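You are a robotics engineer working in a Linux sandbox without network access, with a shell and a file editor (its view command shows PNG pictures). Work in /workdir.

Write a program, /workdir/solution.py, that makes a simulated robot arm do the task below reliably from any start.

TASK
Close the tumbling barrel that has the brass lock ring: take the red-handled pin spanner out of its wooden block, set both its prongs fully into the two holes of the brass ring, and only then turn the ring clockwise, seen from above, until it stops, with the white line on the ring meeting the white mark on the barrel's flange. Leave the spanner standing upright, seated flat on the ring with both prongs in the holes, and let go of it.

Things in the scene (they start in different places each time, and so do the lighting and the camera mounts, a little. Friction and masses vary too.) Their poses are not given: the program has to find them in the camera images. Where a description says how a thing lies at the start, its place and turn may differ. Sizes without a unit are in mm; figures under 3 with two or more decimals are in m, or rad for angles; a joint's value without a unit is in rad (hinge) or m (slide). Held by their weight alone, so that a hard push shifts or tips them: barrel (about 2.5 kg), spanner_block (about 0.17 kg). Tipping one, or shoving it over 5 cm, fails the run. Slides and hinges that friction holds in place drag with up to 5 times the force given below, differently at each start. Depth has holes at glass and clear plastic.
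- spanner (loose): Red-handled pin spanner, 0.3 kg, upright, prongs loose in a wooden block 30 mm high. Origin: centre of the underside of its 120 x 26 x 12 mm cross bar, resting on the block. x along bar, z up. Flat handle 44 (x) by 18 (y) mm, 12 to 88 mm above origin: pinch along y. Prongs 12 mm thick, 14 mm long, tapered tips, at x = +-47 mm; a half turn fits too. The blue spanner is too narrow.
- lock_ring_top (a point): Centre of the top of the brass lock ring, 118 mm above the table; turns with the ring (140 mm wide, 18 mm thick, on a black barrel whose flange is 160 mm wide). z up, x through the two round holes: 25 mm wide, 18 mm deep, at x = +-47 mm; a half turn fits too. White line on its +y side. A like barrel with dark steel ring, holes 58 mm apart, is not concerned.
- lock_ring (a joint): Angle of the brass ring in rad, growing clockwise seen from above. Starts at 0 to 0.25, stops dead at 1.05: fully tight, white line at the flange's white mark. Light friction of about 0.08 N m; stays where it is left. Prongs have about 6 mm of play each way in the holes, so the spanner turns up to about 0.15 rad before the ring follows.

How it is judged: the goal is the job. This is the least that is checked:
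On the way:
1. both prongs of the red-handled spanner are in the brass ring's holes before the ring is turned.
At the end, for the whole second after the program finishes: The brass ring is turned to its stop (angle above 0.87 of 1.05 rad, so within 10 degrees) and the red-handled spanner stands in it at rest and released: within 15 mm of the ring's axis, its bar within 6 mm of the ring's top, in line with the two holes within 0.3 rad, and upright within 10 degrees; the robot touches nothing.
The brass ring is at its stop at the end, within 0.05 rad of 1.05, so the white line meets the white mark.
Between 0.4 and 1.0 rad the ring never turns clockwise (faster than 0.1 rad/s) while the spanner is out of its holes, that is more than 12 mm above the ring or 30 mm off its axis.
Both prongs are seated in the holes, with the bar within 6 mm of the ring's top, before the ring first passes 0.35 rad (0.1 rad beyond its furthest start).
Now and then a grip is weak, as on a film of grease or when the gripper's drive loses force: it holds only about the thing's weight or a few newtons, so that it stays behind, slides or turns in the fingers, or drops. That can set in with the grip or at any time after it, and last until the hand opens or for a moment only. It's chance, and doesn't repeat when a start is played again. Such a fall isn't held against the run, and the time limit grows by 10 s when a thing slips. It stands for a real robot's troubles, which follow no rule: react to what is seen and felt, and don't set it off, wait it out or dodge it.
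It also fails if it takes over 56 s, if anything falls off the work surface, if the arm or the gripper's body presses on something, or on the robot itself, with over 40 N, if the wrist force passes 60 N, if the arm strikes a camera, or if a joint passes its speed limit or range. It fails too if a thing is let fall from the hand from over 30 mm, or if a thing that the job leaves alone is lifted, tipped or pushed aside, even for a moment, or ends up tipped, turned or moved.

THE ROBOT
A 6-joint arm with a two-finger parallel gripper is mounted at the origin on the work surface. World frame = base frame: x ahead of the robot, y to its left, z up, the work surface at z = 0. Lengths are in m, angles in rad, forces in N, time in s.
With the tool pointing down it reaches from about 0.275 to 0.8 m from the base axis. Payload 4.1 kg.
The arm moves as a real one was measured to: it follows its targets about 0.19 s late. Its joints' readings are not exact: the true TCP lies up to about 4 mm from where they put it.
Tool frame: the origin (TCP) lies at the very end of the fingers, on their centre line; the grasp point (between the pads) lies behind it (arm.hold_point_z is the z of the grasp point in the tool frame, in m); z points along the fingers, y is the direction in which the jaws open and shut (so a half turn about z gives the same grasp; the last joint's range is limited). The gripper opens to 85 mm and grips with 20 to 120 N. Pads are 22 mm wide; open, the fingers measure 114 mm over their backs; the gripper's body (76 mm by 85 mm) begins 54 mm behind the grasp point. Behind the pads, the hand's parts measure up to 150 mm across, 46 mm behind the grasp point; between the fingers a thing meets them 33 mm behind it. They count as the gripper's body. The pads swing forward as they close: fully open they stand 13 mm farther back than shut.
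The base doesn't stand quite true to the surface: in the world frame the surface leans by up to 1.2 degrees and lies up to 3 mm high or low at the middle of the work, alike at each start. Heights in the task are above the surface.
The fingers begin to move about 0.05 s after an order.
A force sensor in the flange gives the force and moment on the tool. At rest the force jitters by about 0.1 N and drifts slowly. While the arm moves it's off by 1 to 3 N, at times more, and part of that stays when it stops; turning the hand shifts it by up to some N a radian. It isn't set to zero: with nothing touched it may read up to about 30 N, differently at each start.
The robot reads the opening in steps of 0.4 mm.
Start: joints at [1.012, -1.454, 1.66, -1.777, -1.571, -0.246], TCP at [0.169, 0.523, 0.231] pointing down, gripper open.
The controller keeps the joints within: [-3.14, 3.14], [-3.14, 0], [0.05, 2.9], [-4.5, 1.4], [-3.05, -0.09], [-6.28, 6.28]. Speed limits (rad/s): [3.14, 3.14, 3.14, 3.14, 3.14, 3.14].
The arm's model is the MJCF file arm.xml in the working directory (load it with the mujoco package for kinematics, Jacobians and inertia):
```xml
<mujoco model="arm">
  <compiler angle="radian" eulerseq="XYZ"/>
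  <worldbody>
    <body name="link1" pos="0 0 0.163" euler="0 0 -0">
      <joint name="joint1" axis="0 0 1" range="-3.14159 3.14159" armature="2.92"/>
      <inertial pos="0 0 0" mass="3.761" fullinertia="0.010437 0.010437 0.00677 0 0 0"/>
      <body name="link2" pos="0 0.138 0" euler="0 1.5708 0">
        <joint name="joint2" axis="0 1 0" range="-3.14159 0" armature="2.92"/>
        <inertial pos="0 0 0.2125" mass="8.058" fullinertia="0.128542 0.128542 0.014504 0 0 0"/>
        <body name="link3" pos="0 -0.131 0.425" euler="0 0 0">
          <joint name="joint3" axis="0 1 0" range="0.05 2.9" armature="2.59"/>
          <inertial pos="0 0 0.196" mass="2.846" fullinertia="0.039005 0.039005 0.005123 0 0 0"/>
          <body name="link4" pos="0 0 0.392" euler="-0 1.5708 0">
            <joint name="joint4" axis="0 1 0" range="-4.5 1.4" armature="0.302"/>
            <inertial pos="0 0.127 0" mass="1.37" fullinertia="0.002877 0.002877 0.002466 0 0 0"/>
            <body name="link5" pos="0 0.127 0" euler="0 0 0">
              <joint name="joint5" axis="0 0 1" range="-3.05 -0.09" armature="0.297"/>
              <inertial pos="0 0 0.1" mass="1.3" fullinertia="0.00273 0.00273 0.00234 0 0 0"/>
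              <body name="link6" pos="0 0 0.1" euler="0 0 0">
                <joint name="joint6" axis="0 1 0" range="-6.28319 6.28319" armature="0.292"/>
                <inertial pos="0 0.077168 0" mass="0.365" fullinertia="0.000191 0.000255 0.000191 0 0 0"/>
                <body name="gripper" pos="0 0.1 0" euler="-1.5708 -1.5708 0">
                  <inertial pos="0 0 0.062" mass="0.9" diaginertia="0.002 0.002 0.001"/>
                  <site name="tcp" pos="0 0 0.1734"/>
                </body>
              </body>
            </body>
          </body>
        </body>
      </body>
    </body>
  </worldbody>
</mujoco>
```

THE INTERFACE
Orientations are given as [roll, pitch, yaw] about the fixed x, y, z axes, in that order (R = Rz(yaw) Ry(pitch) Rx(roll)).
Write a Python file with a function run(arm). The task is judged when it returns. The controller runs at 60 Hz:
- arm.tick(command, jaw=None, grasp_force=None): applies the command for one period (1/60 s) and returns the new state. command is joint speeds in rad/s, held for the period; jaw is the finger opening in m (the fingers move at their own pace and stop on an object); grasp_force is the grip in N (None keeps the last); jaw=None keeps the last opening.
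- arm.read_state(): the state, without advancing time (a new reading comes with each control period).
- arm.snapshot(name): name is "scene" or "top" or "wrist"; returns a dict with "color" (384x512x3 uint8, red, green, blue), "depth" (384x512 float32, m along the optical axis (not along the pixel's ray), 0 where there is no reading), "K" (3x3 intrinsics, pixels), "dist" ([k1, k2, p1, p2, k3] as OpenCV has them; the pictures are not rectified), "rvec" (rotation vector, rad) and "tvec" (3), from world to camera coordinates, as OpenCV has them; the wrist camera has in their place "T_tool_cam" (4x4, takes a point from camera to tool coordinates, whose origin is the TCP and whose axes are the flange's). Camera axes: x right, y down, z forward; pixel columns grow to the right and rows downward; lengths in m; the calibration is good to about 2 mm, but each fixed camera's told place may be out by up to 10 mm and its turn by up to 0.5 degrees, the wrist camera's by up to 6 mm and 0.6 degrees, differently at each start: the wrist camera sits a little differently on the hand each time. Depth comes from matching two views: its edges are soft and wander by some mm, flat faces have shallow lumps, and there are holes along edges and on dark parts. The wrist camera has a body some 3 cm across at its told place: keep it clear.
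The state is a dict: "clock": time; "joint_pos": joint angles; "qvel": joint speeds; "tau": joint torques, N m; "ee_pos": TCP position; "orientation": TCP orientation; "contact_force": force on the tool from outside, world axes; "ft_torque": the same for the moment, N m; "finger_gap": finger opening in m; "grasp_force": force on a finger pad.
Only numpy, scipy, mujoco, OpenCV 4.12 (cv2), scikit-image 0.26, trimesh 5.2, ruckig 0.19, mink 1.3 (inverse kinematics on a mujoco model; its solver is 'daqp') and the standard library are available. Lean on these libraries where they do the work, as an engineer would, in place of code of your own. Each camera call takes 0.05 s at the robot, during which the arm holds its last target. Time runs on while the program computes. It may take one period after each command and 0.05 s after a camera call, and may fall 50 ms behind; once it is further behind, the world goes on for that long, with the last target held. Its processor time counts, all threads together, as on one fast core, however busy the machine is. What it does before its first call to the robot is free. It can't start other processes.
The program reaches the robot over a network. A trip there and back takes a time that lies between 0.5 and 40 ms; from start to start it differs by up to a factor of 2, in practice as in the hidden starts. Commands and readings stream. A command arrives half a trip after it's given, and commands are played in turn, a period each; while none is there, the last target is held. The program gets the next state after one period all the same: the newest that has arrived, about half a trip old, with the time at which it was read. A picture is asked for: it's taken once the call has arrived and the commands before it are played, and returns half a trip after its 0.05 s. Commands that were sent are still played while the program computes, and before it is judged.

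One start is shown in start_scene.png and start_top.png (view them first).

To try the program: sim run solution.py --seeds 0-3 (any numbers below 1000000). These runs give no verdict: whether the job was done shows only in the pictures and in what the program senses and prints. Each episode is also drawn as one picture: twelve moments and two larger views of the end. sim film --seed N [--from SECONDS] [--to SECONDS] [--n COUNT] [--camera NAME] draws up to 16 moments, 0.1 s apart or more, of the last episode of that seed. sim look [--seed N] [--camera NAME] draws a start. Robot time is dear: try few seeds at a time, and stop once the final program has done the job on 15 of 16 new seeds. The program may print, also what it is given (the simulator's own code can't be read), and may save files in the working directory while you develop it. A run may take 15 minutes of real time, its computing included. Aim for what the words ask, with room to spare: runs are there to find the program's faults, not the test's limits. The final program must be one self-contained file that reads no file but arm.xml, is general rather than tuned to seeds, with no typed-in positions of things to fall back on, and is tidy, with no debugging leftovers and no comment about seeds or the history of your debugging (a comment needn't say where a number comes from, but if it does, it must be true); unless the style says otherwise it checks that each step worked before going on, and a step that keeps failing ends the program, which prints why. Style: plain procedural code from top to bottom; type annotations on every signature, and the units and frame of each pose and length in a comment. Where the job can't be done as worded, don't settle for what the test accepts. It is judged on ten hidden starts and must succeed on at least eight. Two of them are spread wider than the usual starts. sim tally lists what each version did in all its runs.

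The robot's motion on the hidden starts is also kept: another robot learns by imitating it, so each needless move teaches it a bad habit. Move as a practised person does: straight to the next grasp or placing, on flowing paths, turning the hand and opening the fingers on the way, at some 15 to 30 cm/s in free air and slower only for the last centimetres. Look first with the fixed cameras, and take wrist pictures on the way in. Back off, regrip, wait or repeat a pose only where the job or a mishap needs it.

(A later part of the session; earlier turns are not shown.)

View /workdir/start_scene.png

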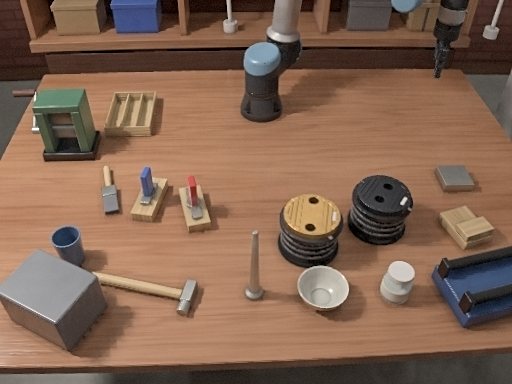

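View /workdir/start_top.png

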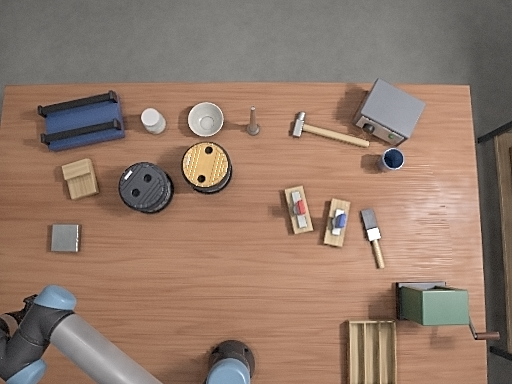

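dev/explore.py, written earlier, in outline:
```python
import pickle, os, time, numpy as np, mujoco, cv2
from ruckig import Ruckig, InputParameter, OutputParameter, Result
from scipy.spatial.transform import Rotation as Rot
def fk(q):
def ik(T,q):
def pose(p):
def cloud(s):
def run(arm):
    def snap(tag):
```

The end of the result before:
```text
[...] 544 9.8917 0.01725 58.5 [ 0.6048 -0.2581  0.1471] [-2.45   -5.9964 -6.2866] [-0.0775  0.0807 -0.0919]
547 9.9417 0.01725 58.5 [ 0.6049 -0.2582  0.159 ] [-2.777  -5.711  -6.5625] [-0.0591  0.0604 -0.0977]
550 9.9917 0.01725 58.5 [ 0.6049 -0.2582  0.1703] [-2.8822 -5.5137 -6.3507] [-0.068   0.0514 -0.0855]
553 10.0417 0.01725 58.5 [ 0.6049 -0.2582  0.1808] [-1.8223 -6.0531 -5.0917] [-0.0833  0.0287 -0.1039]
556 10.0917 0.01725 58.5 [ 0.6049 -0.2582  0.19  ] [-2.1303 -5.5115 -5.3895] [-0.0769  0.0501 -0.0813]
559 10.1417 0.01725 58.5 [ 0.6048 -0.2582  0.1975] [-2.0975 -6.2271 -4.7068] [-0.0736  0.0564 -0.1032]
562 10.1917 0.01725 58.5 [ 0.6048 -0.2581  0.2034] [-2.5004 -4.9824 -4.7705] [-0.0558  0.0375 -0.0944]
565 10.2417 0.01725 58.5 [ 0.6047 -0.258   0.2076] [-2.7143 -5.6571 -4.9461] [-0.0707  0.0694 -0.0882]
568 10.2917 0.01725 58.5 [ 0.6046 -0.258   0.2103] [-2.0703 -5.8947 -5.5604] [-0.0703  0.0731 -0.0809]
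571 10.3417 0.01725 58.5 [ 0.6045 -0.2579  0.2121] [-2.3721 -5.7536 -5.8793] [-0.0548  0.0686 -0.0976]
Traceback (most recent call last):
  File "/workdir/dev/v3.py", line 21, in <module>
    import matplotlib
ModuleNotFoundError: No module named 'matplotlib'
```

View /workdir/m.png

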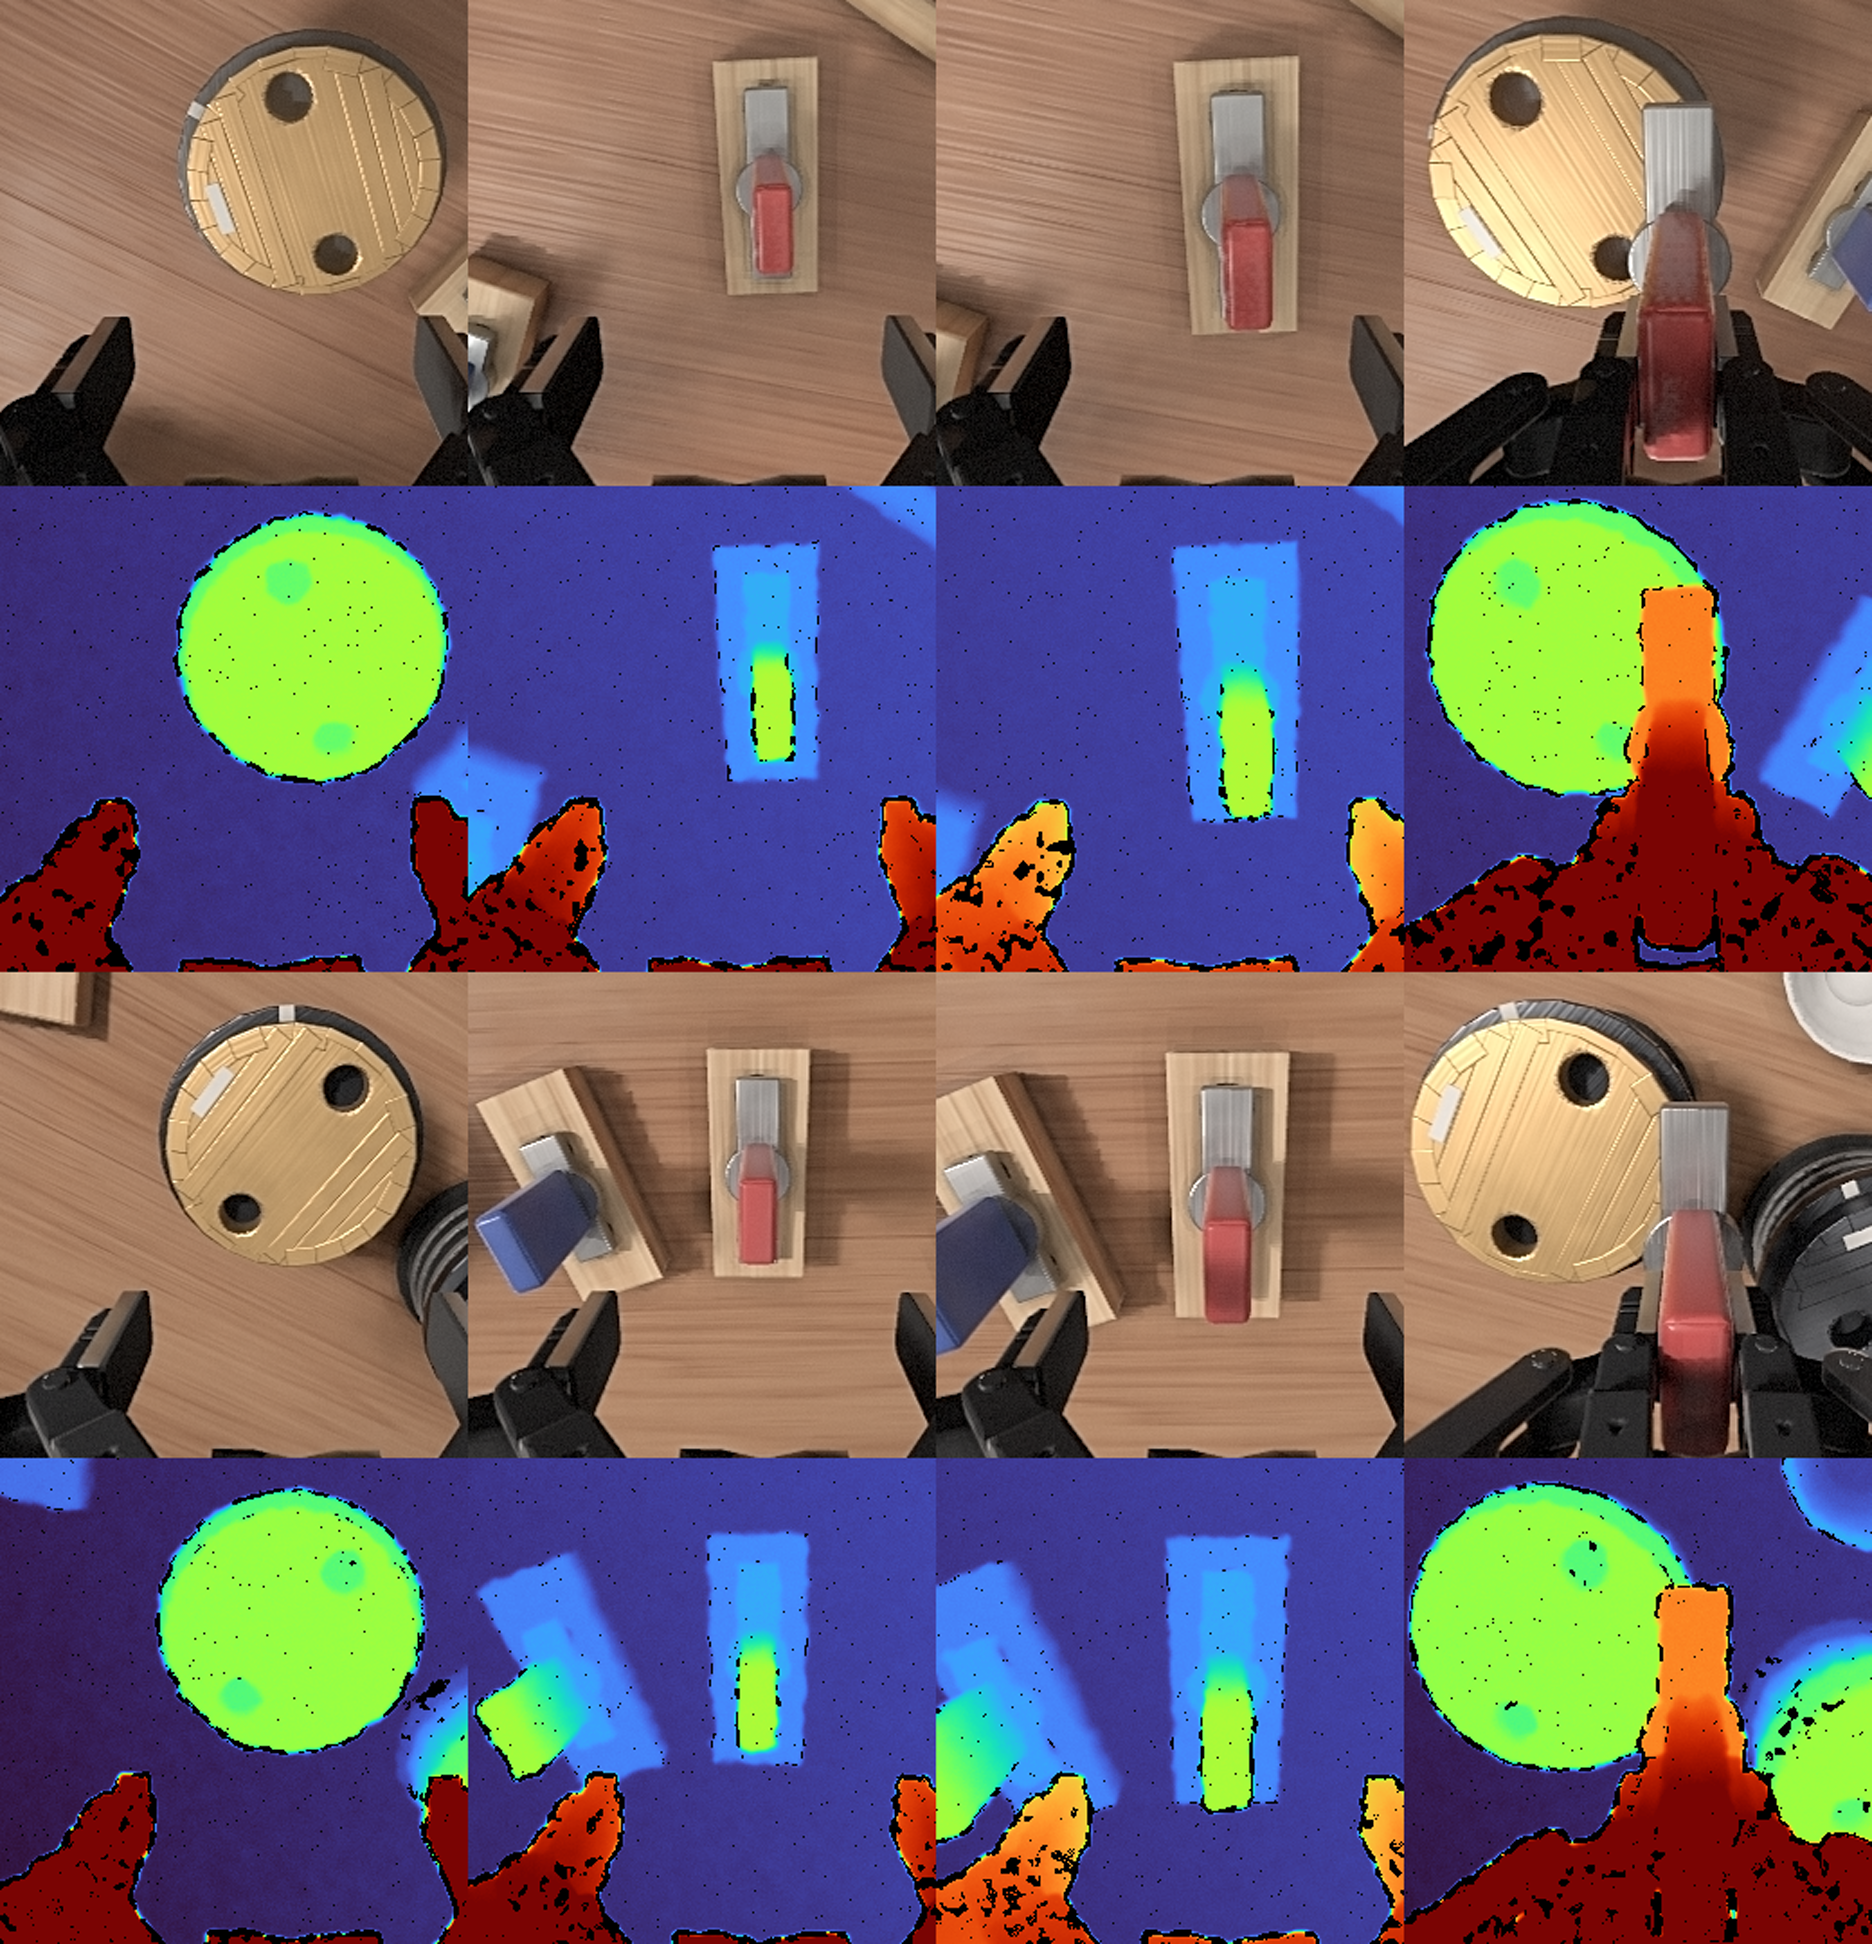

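```bash
cd /workdir; cat > dev/p1.py <<'E'
import pickle,cv2,numpy as np,sys,glob
sys.path.insert(0,'dev')
from explore import fk
np.set_printoptions(precision=1,suppress=True,linewidth=200)
def pts(s):
    h,w=s['depth'].shape
    uv=np.stack(np.meshgrid(np.arange(w),np.arange(h)),-1).reshape(-1,1,2).astype(np.float32)
    n=cv2.undistortPoints(uv,s['K'],s['dist']).reshape(h,w,2)
    P=np.dstack([n,np.ones((h,w))])*s['depth'][...,None]
    T=s['T_tool_cam'];return P@T[:3,:3].T+T[:3,3]
S=[pickle.load(open(f'data/g{i}.pkl','rb'))['wrist'] for i in range(4)]
for f in ('data/e4.pkl','data/e5.pkl'):
    top,pics,log=pickle.load(open(f,'rb'));S+=[pics[0][1],pics[8][1]]
ims=[]
for s in S:
    P=pts(s);ok=(s['depth']>0)&(s['color'].max(-1)<255)
    out=[]
    for sg in(-1,1):
        m=ok&(P[...,2]<0.005)&(P[...,2]>-.04)&(sg*P[...,1]>.02)&(abs(P[...,0])<.03)
        Q=P[m]*1000
        out.append(np.r_[np.median(Q,0),np.percentile(Q[:,0],85),np.percentile(sg*Q[:,1],15),np.percentile(Q[:,2],95),len(Q)])
    print(out, round((out[1][4]-out[0][4])/2,1))
    z=cv2.applyColorMap(np.clip((P[...,2]+.06)/.08*255,0,255).astype(np.uint8),cv2.COLORMAP_TURBO)
    ims.append(np.hstack([s['color'][225:320,110:400,::-1],z[225:320,110:400]]))
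cv2.imwrite('m.png',cv2.resize(np.vstack(ims),None,fx=2,fy=2))
E
python dev/p1.py
```

View /workdir/m.png

```text
[array([   5.9,  -43.7,  -30.5,   11.2,   42.5,  -12.3, 1031. ]), array([   6.4,   44. ,  -30.9,   11. ,   43. ,  -15. , 1028. ])] 0.3
[array([   3. ,  -47.7,  -29.6,    8.6,   46.6,  -12.1, 1082. ]), array([   4. ,   39.6,  -30.1,    8.5,   38.5,  -12.6, 1066. ])] -4.1
[array([   7.5,  -43.1,  -28. ,   12.1,   42.1,  -10.9, 1212. ]), array([   7.8,   43.1,  -28.1,   12.5,   42.3,  -10.7, 1338. ])] 0.1
[array([   1.6,  -42.8,  -29.5,    6.7,   41.7,  -12.7, 1154. ]), array([   2. ,   44.6,  -30. ,    6.1,   43.4,  -12.4, 1125. ])] 0.8
[array([   2.7,  -47.8,  -29.6,    8.5,   46.7,  -12.4, 1023. ]), array([   3. ,   39.6,  -29.8,    8.5,   38.6,   -9. , 1117. ])] -4.0
[array([   3.5,  -47.8,  -29.2,    8.4,   46.7,  -13. , 1049. ]), array([   3.6,   39.5,  -29.9,    8.4,   38.7,  -12.3, 1115. ])] -4.0
[array([  2.7, -44. , -29.3,   6.6,  41.8, -12.2, 976. ]), array([   1.3,   44.3,  -29.7,    6. ,   43.4,  -13.5, 1197. ])] 0.8
[array([   1.6,  -43. ,  -28.9,    6.7,   41.7,  -11.7, 1072. ]), array([   1.2,   44.4,  -29.3,    5.9,   43.4,  -13.7, 1205. ])] 0.9
```

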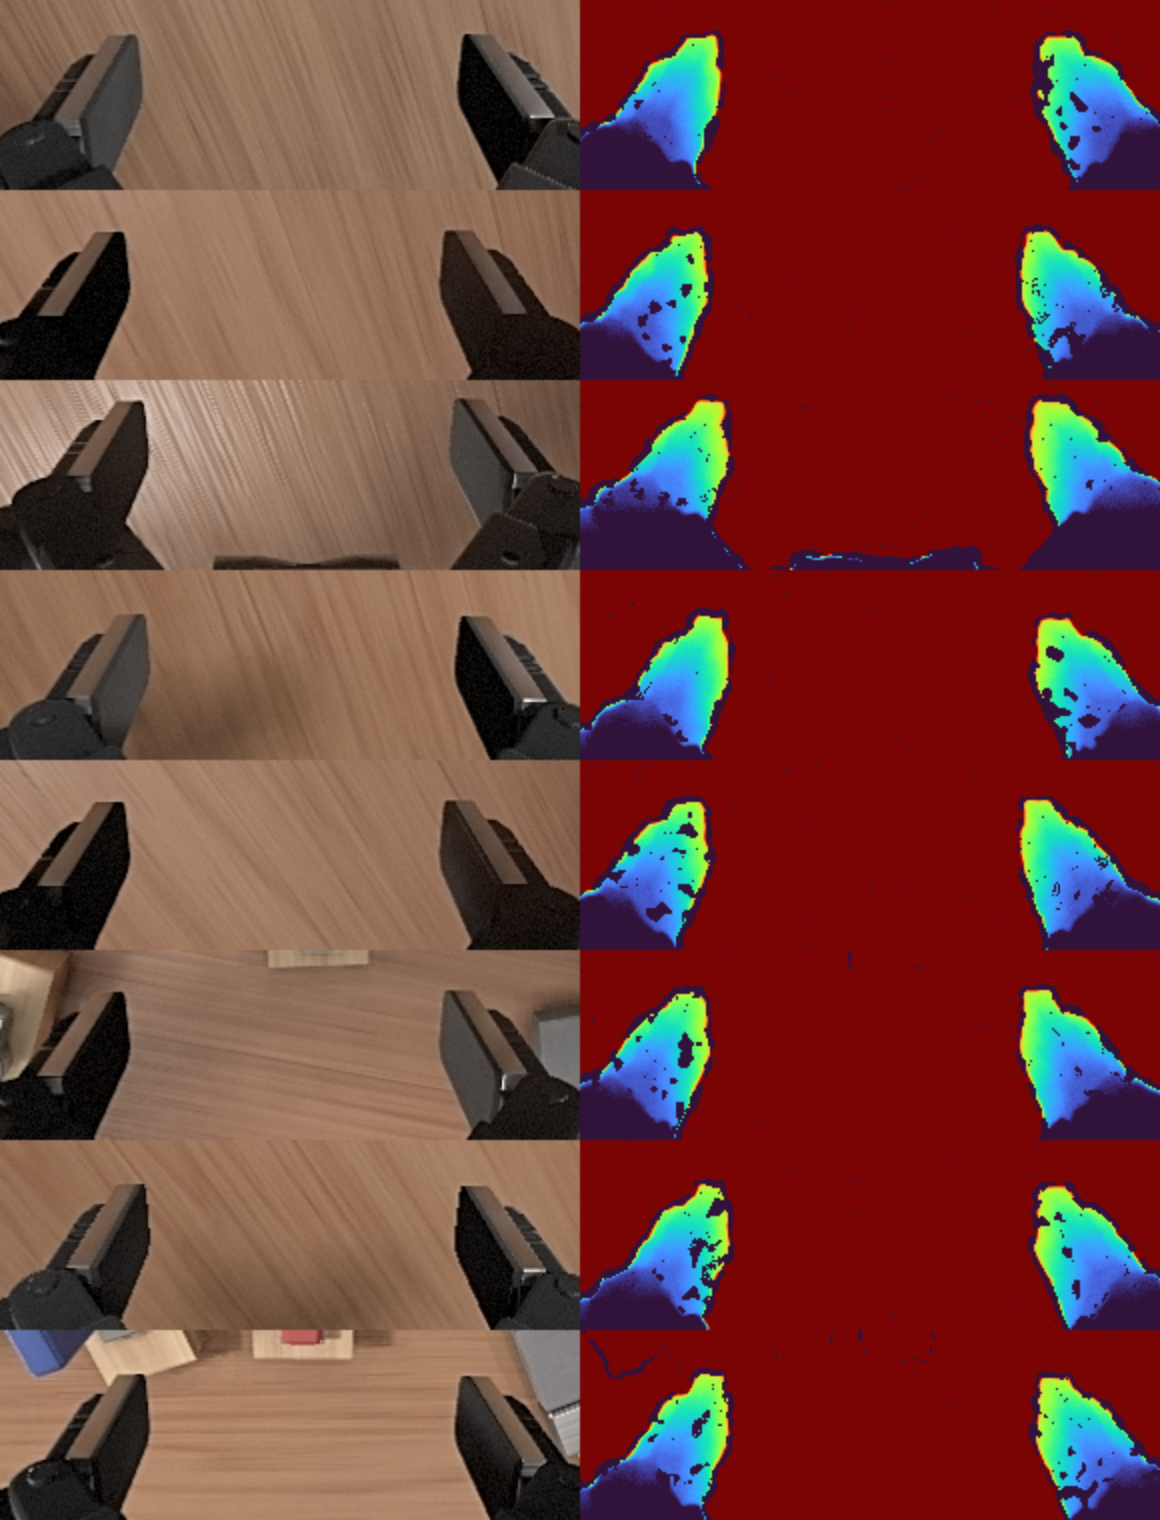

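```bash
cd /workdir; cat > dev/head.py <<'E'
"""Close the barrel with the brass lock ring, using the red-handled pin spanner.

Lengths are in m, angles in rad, forces in N and times in s. A pose is a 4x4 matrix that
takes points from the thing's own frame to the world frame, unless its comment says otherwise.
  tool frame:    origin at the TCP, z along the fingers, y along the jaws' travel
  spanner frame: origin at the centre of the bar's underside, x along the bar, z up the handle
  ring frame:    origin at the centre of the ring's top, x through the holes, z up
"""
from dataclasses import dataclass
from typing import Any, Callable

import cv2
import mujoco
import numpy as np
from ruckig import InputParameter, OutputParameter, Result, Ruckig, Synchronization
from scipy.spatial.transform import Rotation

PERIOD = 1 / 60  # s

# Spanner, m, spanner frame. Its boxes are given as (centre, half size).
HANDLE_TOP = 0.088
BAR_TOP = 0.012
PRONG_LENGTH = 0.014
HANDLE_THICKNESS = 0.018
HANDLE_BOX = (np.array([0, 0, 0.050]), np.array([0.022, 0.009, 0.038]))
BAR_BOX = (np.array([0, 0, 0.006]), np.array([0.060, 0.013, 0.006]))
BLOCK_HEIGHT = 0.030  # m above the table

# Ring, m, ring frame.
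RING_HEIGHT = 0.118  # above the table
RING_RADIUS = 0.070
RING_THICKNESS = 0.018
HOLE_OFFSET = 0.047
HOLE_RADIUS = 0.0125
LINE_RADII = (0.054, 0.060)
MARK_RADII = (0.073, 0.079)
PLAN_STEP = 0.001  # m per pixel in a plan view
PLAN_HALF = 110  # pixels from a plan view's centre to its border

FLIP = np.diag([1.0, -1.0, -1.0, 1.0])  # a half turn about x: tool pointing down


class StepFailed(Exception):
    """A step did not work; the message says why."""


@dataclass
class View:
    """A rectified picture."""
    color: np.ndarray  # HxWx3, red, green, blue
    points: np.ndarray  # HxWx3, m, world frame; NaN where there is no depth
    K: np.ndarray  # 3x3, pixels
    camera: np.ndarray  # pose of the camera
    tool: np.ndarray  # pose of the tool when the picture was taken
    gap: float  # m, finger opening when the picture was taken


# ---------------------------------------------------------------- geometry

def make_pose(position: Any = (0, 0, 0), roll: float = 0, pitch: float = 0, yaw: float = 0) -> np.ndarray:
    """Pose from a position (m) and angles (rad) about the parent frame's fixed axes."""
    pose = np.eye(4)
    pose[:3, :3] = Rotation.from_euler("xyz", [roll, pitch, yaw]).as_matrix()
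    pose[:3, 3] = position
    return pose


def apply(pose: np.ndarray, points: np.ndarray) -> np.ndarray:
    """Points (m) taken from a pose's own frame to its parent frame."""
    return points @ pose[:3, :3].T + pose[:3, 3]


def relative(frame: np.ndarray, pose: np.ndarray) -> np.ndarray:
    """A pose expressed in another frame; both are given in the same parent frame."""
    return np.linalg.inv(frame) @ pose


def heading(pose: np.ndarray) -> float:
    """Direction of a pose's x axis about its parent's z axis, rad."""
    return float(np.arctan2(pose[1, 0], pose[0, 0]))


def wrap(angle: float, period: float = 2 * np.pi) -> float:
    """The equivalent angle nearest to zero, rad."""
    return (angle + period / 2) % period - period / 2


def fit_plane(points: np.ndarray, tolerance: float) -> np.ndarray:
    """(a, b, c) of z = a x + b y + c through most of the points (m), within tolerance (m)."""
    design = np.c_[points[:, :2], np.ones(len(points))]
    plane = np.array([0, 0, np.median(points[:, 2])])
    for scale in (4, 2, 1):
        near = abs(design @ plane - points[:, 2]) < scale * tolerance
        plane = np.linalg.lstsq(design[near], points[near, 2], rcond=None)[0]
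    return plane


def plane_height(plane: np.ndarray, points: np.ndarray) -> np.ndarray:
    """World z (m) of a plane at the x and y of the points (m, world frame)."""
    return points[..., 0] * plane[0] + points[..., 1] * plane[1] + plane[2]


# ---------------------------------------------------------------- seeing

def make_view(shot: dict, camera: np.ndarray, tool: np.ndarray, gap: float) -> View:
    """Rectify a snapshot and turn its depth into world points."""
    K = shot["K"]
    rows, columns = shot["depth"].shape
    maps = cv2.initUndistortRectifyMap(K, shot["dist"], None, K, (columns, rows), cv2.CV_32FC1)
    color = cv2.remap(shot["color"], *maps, cv2.INTER_LINEAR)
    depth = cv2.remap(shot["depth"], *maps, cv2.INTER_NEAREST)
    depth[depth <= 0] = np.nan
    x = ((np.arange(columns) - K[0, 2]) / K[0, 0]).astype(np.float32)
    y = ((np.arange(rows) - K[1, 2]) / K[1, 1]).astype(np.float32)
    points = cv2.transform(cv2.merge([depth * x, depth * y[:, None], depth]), camera[:3])
    return View(color, points, K, camera, tool, gap)


def is_red(color: np.ndarray) -> np.ndarray:
    """Which pixels have the handle's red, as against the orange of wood and brass."""
    red, green, blue = np.moveaxis(color.astype(np.float32), -1, 0)
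    return (red > 1.35 * green) & (red - green > 25 + 2.5 * abs(green - blue))


def plan_view(view: View, image: np.ndarray, frame: np.ndarray) -> np.ndarray:
    """An image of the view laid onto the xy plane of a pose: columns along x, rows along y."""
    to_camera = relative(view.camera, frame)[:3, [0, 1, 3]]
    from_pixels = np.array([[PLAN_STEP, 0, -PLAN_HALF * PLAN_STEP],
                            [0, PLAN_STEP, -PLAN_HALF * PLAN_STEP], [0, 0, 1]])
    return cv2.warpPerspective(image, view.K @ to_camera @ from_pixels, (2 * PLAN_HALF + 1,) * 2,
                               flags=cv2.INTER_LINEAR | cv2.WARP_INVERSE_MAP)


def unhidden(view: View, frame: np.ndarray) -> np.ndarray:
    """Plan view mask of where nothing stands between the camera and the xy plane of a pose."""
    above = (view.points[..., 2] > frame[2, 3] + 0.02).astype(np.uint8)
    clear = 1 - cv2.dilate(cv2.morphologyEx(above, cv2.MORPH_OPEN, np.ones((3, 3))), np.ones((7, 7)))
    return plan_view(view, clear.astype(np.float32), frame) > 0.99


def plan_grid() -> np.ndarray:
    """x and y (m, the plan's own frame) of every pixel of a plan view."""
    ticks = np.arange(-PLAN_HALF, PLAN_HALF + 1, dtype=np.float32) * PLAN_STEP
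    return np.dstack(np.meshgrid(ticks, ticks))


def around(plan: np.ndarray, radii: tuple[float, float], angles: np.ndarray) -> np.ndarray:
    """Mean of a plan view between two radii (m) at each angle (rad) about its centre."""
    reach = np.linspace(*radii, 7)[:, None] / PLAN_STEP
    columns = (PLAN_HALF + reach * np.cos(angles)).astype(np.float32)
    rows = (PLAN_HALF + reach * np.sin(angles)).astype(np.float32)
    return cv2.remap(plan.astype(np.float32), columns, rows, cv2.INTER_LINEAR).mean(axis=0)


def level_ring(view: View, guess: np.ndarray) -> np.ndarray | None:
    """The ring's pose with its height and tilt taken from the depth of a wrist view."""
    points = view.points[::3, ::3].reshape(-1, 3)
    offset = points - guess[:3, 3]
    points = points[(np.hypot(offset[:, 0], offset[:, 1]) < 0.065) & (abs(offset[:, 2]) < 0.02)]
    if len(points) < 300:
        return None
    plane = fit_plane(points, 0.0015)
    centre = guess[:3, 3]
    return (make_pose([*centre[:2], plane_height(plane, centre)], roll=plane[1], pitch=-plane[0])
            @ make_pose(yaw=heading(guess)))


def brass_plan(view: View, frame: np.ndarray) -> tuple[np.ndarray, np.ndarray]:
    """Plan views of how bright each place is (0: black, 1: like the ring), and of where that is known."""
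    seen = unhidden(view, frame)
    bright = plan_view(view, view.color, frame)[..., 0].astype(np.float32)
    middle = seen & (np.linalg.norm(plan_grid(), axis=-1) < 0.055)
    level = np.median(bright[middle]) if middle.any() else 255
    return np.clip((bright / max(level, 1) - 0.4) / 0.35, 0, 1), seen


def centre_ring(view: View, guess: np.ndarray) -> np.ndarray | None:
    """The ring's pose, centred on its bright outline against the black flange."""
    bright, seen = brass_plan(view, guess)
    radius = np.linalg.norm(plan_grid()[28:-28, 28:-28], axis=-1)
    template = np.where(abs(radius - RING_RADIUS) < 0.005, np.sign(RING_RADIUS - radius), 0)
    template[template > 0] *= 2
    template = (template - (template != 0) * template[template != 0].mean()).astype(np.float32)
    score = cv2.matchTemplate((2 * bright - 1) * seen, template, cv2.TM_CCORR) / abs(template).sum()
    _, best, _, place = cv2.minMaxLoc(score)
    if best < 0.2:
        return None
    return guess @ make_pose([*(np.array(place) - 28) * PLAN_STEP, 0])


def find_holes(view: View, ring: np.ndarray) -> np.ndarray | None:
    """The ring's pose from its two holes, given its rough centre; None unless both are in plain view."""
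    bright, seen = brass_plan(view, ring)
    dark = (1 - bright) * seen
    angles = np.linspace(-np.pi / 2, np.pi / 2, 90, endpoint=False)
    band = (HOLE_OFFSET - 0.008, HOLE_OFFSET + 0.008)
    pair = around(dark, band, angles) + around(dark, band, angles + np.pi)
    angle = angles[np.argmax(sum(np.roll(pair, shift) for shift in range(-5, 6)))]
    grid = plan_grid()
    holes = []
    for side in (1, -1):
        hole = side * HOLE_OFFSET * np.array([np.cos(angle), np.sin(angle)])
        for _ in range(3):
            window = np.linalg.norm(grid - hole, axis=-1) < HOLE_RADIUS + 0.003
            if dark[window].sum() * PLAN_STEP ** 2 < 0.5 * np.pi * HOLE_RADIUS ** 2:
                return None
            hole = np.average(grid[window], axis=0, weights=dark[window])
        if seen[window].mean() < 0.95:
            return None
        holes.append(hole)
    span = holes[0] - holes[1]
    if abs(np.linalg.norm(span) - 2 * HOLE_OFFSET) > 0.006:
        return None
    return ring @ make_pose([*(holes[0] + holes[1]) / 2, 0], yaw=np.arctan2(span[1], span[0]))


def find_patch(plan: np.ndarray, seen: np.ndarray, radii: tuple[float, float], width: float,
               sector: tuple[float, float], contrast: float) -> float | None:
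    """Angle (rad, plan frame) of a bright patch, width rad wide, that lies between two radii (m)."""
    step = 0.005
    angles = np.arange(sector[0] - width, sector[1] + width, step)
    count = round(width / step / 2)
    profile = around(plan, radii, angles)
    flank = np.ones(count) / count
    left, right = np.r_[flank, np.zeros(3 * count + 1)], np.r_[np.zeros(3 * count + 1), flank]
    middle = np.r_[np.zeros(count), np.ones(2 * count + 1), np.zeros(count)] / (2 * count + 1)
    rise, fall = (np.convolve(profile, middle - side, "valid") for side in (left, right))
    in_sight = np.convolve(around(seen, radii, angles), np.ones(len(middle)) / len(middle), "valid") > 0.9
    score = np.where(in_sight & (np.minimum(rise, fall) > contrast), rise + fall, 0)
    return float(angles[2 * count + np.argmax(score)]) if score.any() else None


def find_line(view: View, ring: np.ndarray, sector: tuple[float, float]) -> float | None:
    """Angle of the white line within a sector, rad, in the frame of the given ring pose."""
    plan = plan_view(view, view.color, ring).astype(np.float32)
    return find_patch(plan[..., 2] / (plan[..., 0] + 40), unhidden(view, ring), LINE_RADII, 0.46, sector, 0.06)


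def find_mark(view: View, ring: np.ndarray, sector: tuple[float, float]) -> float | None:
    """Angle of the flange's white mark within a sector, rad, in the frame of the given ring pose."""
    flange = ring @ make_pose([0, 0, -RING_THICKNESS])
    plan = plan_view(view, view.color, flange)[..., 2] / 255
    return find_patch(plan, unhidden(view, ring), MARK_RADII, 0.11, sector, 0.12)


def box_distance(points: np.ndarray, box: tuple[np.ndarray, np.ndarray]) -> tuple[np.ndarray, np.ndarray]:
    """Signed distance (m) of points (m, spanner frame) to a box, and its gradient."""
    offset = points - box[0]
    excess = abs(offset) - box[1]
    outside = np.maximum(excess, 0)
    length = np.linalg.norm(outside, axis=1)
    nearest_face = np.eye(3)[excess.argmax(axis=1)]
    gradient = np.where(length[:, None] > 0, outside / np.maximum(length, 1e-9)[:, None], nearest_face)
    return length + np.minimum(excess.max(axis=1), 0), gradient * np.sign(offset)


def spanner_distance(points: np.ndarray) -> tuple[np.ndarray, np.ndarray, np.ndarray]:
    """Signed distance (m) of points (m, spanner frame) to the spanner, its gradient, and which are the bar's."""
    handle, handle_gradient = box_distance(points, HANDLE_BOX)
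    bar, bar_gradient = box_distance(points, BAR_BOX)
    on_bar = bar < handle
    return np.minimum(handle, bar), np.where(on_bar[:, None], bar_gradient, handle_gradient), on_bar


def fit_spanner(view: View, guesses: list[np.ndarray], free: list[int]) -> np.ndarray | None:
    """The spanner's pose in a wrist view, refined from the best of the guessed poses.

    free lists what may change: 0 to 2 are shifts along, 3 to 5 turns about, the spanner's axes.
    """
    points, color = view.points[::2, ::2].reshape(-1, 3), view.color[::2, ::2].reshape(-1, 3)
    near = np.linalg.norm(points - apply(guesses[0], HANDLE_BOX[0]), axis=1) < 0.12
    points, color = points[near], color[near].astype(np.float32)
    in_tool = apply(np.linalg.inv(view.tool), points)
    finger = (in_tool[:, 2] < 0.004) & (abs(in_tool[:, 1]) > view.gap / 2)
    red = is_red(color)
    steel = (color[:, 2] > 0.75 * color[:, 0]) & (color[:, 0] > 45)
    keep = (red | steel) & ~finger
    points, red = points[keep], red[keep]
    if red.sum() < 30:
        return None

    def misfit(pose: np.ndarray) -> float:
        distance, _, on_bar = spanner_distance(apply(np.linalg.inv(pose), points[::4]))
        return float(np.where(on_bar == red[::4], 0.008, np.minimum(abs(distance), 0.008)).sum())

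    pose = min(guesses, key=misfit)
    for reach in (0.012, 0.012, 0.009, 0.009, 0.006, 0.006, 0.004, 0.004, 0.003, 0.003, 0.003):
        local = apply(np.linalg.inv(pose), points)
        distance, gradient, on_bar = spanner_distance(local)
        collar = (np.hypot(local[:, 0], local[:, 1]) < 0.027) & (local[:, 2] < 0.022)
        weight = np.maximum(1 - (distance / reach) ** 2, 0) * (on_bar != red) * ~collar
        jacobian = np.c_[gradient, np.cross(local, gradient) / 0.05][:, free] * weight[:, None]
        change = np.zeros(6)
        change[free] = np.linalg.solve(jacobian.T @ jacobian + np.eye(len(free)), jacobian.T @ (weight * distance))
        pose = pose @ make_pose(change[:3], *change[3:] / 0.05)
    if (weight[red] > 0).mean() < 0.6 or (weight[~red] > 0).sum() < 30:
        return None
    return pose
E
cat > dev/p2.py <<'E'
import pickle,sys,time
sys.path.insert(0,'dev')
from head import *
from explore import fk
np.set_printoptions(precision=1,suppress=True,linewidth=200)
def d(T): return None if T is None else np.r_[T[:3,3]*1000,Rotation.from_matrix(T[:3,:3]).as_euler('xyz',degrees=True)]
ims=[]
for f,rg,sp in (('data/e4.pkl',[.431,.1058,.118],[.6045,-.258,.036,.21]),('data/e5.pkl',[.5725,.291,.118],[.532,-.2627,.036,-.03])):
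    top,pics,log=pickle.load(open(f,'rb'))
    for t,s,a,b,n in pics:
      for nm,st in (('a',a),('b',b)) if t=='mov' else (('b',b),):
        t0=time.process_time()
        T=fk(st['joint_pos']);v=make_view(s,T@s['T_tool_cam'],T,b['finger_gap'])
        t1=time.process_time()
        r=level_ring(v,make_pose(rg))
        if r is not None:
            c=centre_ring(v,r);h=None if c is None else find_holes(v,c)
            g=h if h is not None else c
            l=m=None
            if g is not None:
                l=find_line(v,g,(-3.1,3.1));m=find_mark(v,g,(-3.1,3.1))
                if nm=='b':ims.append(np.vstack([plan_view(v,v.color,g),plan_view(v,v.color,g@make_pose([0,0,-.018]))])[...,::-1])
            print(t,nm,st['clock'],d(c),d(h),l and round(l+heading(g),3),m and round(m+heading(g),3),round(t1-t0,3),round(time.process_time()-t1,3))
        t1=time.process_time()
        if t in('sp19','sp14','sp078','grip') or (t=='mov' and b['ee_pos'][1]<-.05):
            print('   sp',t,nm,d(fit_spanner(v,[make_pose(np.r_[sp[:3]]+[0,y,0],yaw=sp[3]) for y in(-.01,0,.01)],[0,1,2,5])),round(time.process_time()-t1,3))
        if t in('lift','near','over','grip'):
            p=fit_spanner(v,[T@FLIP@make_pose([0,0,-.048])],[0,1,2,4])
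            print('   held',t,d(None if p is None else relative(T@FLIP,p)),round(time.process_time()-t1,3))
ims+=[ims[0]*0]*(-len(ims)%7)
cv2.imwrite('m.png',np.vstack([np.hstack(ims[i:i+7]) for i in range(0,len(ims),7)]))
E
OMP_NUM_THREADS=1 OPENBLAS_NUM_THREADS=1 python dev/p2.py
```

View /workdir/m.png

```text
mov b 0.95 None None None None 0.006 0.007
mov a 1.2 None None None None 0.005 0.005
mov b 1.2667 None None None None 0.004 0.005
mov a 1.5167 [432.  104.8 120.1  -0.5  -0.4   0. ] [432.3 104.3 120.1  -0.6   0.1  45.4] 2.408 1.558 0.004 0.02
mov b 1.5833 [436.   85.8 120.4  -0.6  -0.4   0. ] [435.8  86.  120.4  -0.7   0.1  44. ] 2.383 1.533 0.005 0.02
ring b 2.875 [433.   98.8 120.6  -0.6  -0.6   0. ] [432.8  99.3 120.6  -0.8   0.1  46.1] 2.379 1.569 0.004 0.02
mov a 3.2917 [432.   99.8 120.7  -0.7  -0.6   0. ] [432.  100.2 120.7  -0.9   0.1  46.2] 2.387 1.577 0.005 0.02
mov b 3.35 [438.   91.8 119.2  -0.8  -0.6   0. ] [438.   91.7 119.2  -0.9   0.1  45.7] 2.378 1.568 0.005 0.021
mov a 3.6833 [431.   99.8 120.4  -0.7  -0.5   0. ] [431.3 100.1 120.4  -0.9   0.2  46.2] 2.382 None 0.005 0.02
mov b 3.75 [440.   84.8 118.7  -0.8  -0.5   0. ] [439.8  84.6 118.7  -0.9   0.2  45.6] 2.372 None 0.005 0.021
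mov a 4.0833 [430.   98.8 120.1  -0.8  -0.5  -0. ] [430.5  98.8 120.1  -0.9   0.2  46.2] 2.372 None 0.006 0.021
   sp mov a [ 607.5 -245.9   38.1    0.     0.    14.3] 0.008
mov b 4.15 [440.   83.8 118.3  -0.8  -0.4  -0. ] [439.9  83.6 118.3  -0.8   0.3  45.6] 2.362 None 0.005 0.021
   sp mov b [ 613.2 -263.    36.4    0.     0.    13.7] 0.007
mov a 4.4833 [430.   97.8 119.3  -1.   -0.8   0. ] None None None 0.004 0.012
   sp mov a [ 611.  -263.9   38.3    0.     0.    14.2] 0.007
   sp mov b [ 611.1 -261.3   36.9    0.     0.    11.6] 0.007
   sp sp19 b [ 611.3 -266.7   37.7    0.     0.    13.2] 0.006
   sp sp14 b [ 611.6 -267.4   37.6    0.     0.    14.7] 0.008
   sp sp078 b [ 611.2 -267.1   37.6    0.     0.    14. ] 0.012
   sp grip b [ 608.2 -251.9   37.5    0.     0.    10.6] 0.011
   held grip [  4.8   5.  -41.1   0.   -0.2   0. ] 0.021
   held lift [  4.6   5.3 -41.1  -0.   -0.1   0. ] 0.01
near b 12.8333 [433.   98.8 120.6  -0.7  -0.6   0. ] None 2.375 None 0.004 0.021
   held near [  4.5   5.1 -41.    0.   -0.1  -0. ] 0.009
over b 14.1 [434.   99.8 120.5  -0.6  -0.4   0. ] None None 1.58 0.004 0.014
   held over [  4.3   5.1 -41.   -0.    0.1  -0. ] 0.009
mov a 1.2083 [564.5 300.  118.   -0.6  -0.6   0. ] None None None 0.004 0.015
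mov b 1.275 [576.5 285.  118.6  -0.8  -1.   -0. ] None None None 0.004 0.015
mov a 1.525 [563.5 299.  117.7  -0.6  -0.8   0. ] None 1.325 0.505 0.004 0.016
mov b 1.5833 [574.5 288.  118.   -0.7  -0.8  -0. ] None 1.295 0.48 0.004 0.017
ring b 2.75 [567.5 294.  116.4  -0.8  -0.8   0. ] [567.1 294.7 116.4  -0.6  -0.9 -10.2] 1.406 0.531 0.004 0.021
mov a 3.1667 [567.5 296.  116.7  -0.8  -0.8   0. ] [566.9 296.3 116.7  -0.7  -0.9 -10. ] 1.405 0.535 0.004 0.02
mov b 3.225 [566.5 287.  115.6  -0.9  -0.8  -0. ] [566.8 287.9 115.6  -0.7  -0.9 -10.6] 1.394 0.524 0.004 0.022
mov a 3.5583 [566.5 297.  116.5  -0.9  -0.8   0. ] [566.4 297.2 116.5  -0.7  -1.  -10. ] 1.41 None 0.004 0.021
mov b 3.625 [567.5 281.  115.2  -0.9  -0.8  -0. ] [567.1 281.  115.2  -0.7  -1.  -10.8] 1.397 None 0.005 0.021
mov a 3.9583 [565.5 297.  116.   -0.9  -0.8   0. ] [565.8 296.9 116.   -0.8  -0.9  -9.7] 1.41 None 0.005 0.02
mov b 4.025 [567.5 281.  114.8  -0.9  -0.8  -0. ] [567.7 280.6 114.8  -0.8  -0.9 -10.5] 1.397 None 0.005 0.021
mov a 4.3583 [565.5 296.  115.3  -1.3  -0.6   0. ] None None None 0.004 0.013
mov b 4.425 [568.5 279.  114.   -1.4  -0.6   0. ] None None None 0.004 0.013
   sp sp19 b [ 526.3 -264.6   35.4    0.     0.    -5.5] 0.006
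   sp sp14 b [ 526.2 -265.5   35.4    0.     0.    -2.9] 0.008
   sp sp078 b [ 526.  -264.8   35.4    0.     0.    -2.4] 0.011
   sp grip b [ 526.2 -264.7   35.5    0.     0.    -1.3] 0.011
   held grip [ -5.8  -1.9 -42.9   0.   -0.5  -0. ] 0.023
   held lift [ -5.6  -2.3 -42.9  -0.   -0.5  -0. ] 0.014
near b 14.2583 None None None None 0.004 0.006
   held near [ -5.7  -1.7 -43.1   0.   -0.6  -0. ] 0.009
over b 15.525 [566.5 295.  116.2  -0.8  -0.8   0. ] None 1.415 0.54 0.004 0.015
   held over [ -5.7  -1.6 -43.    0.   -0.5  -0. ] 0.009
```

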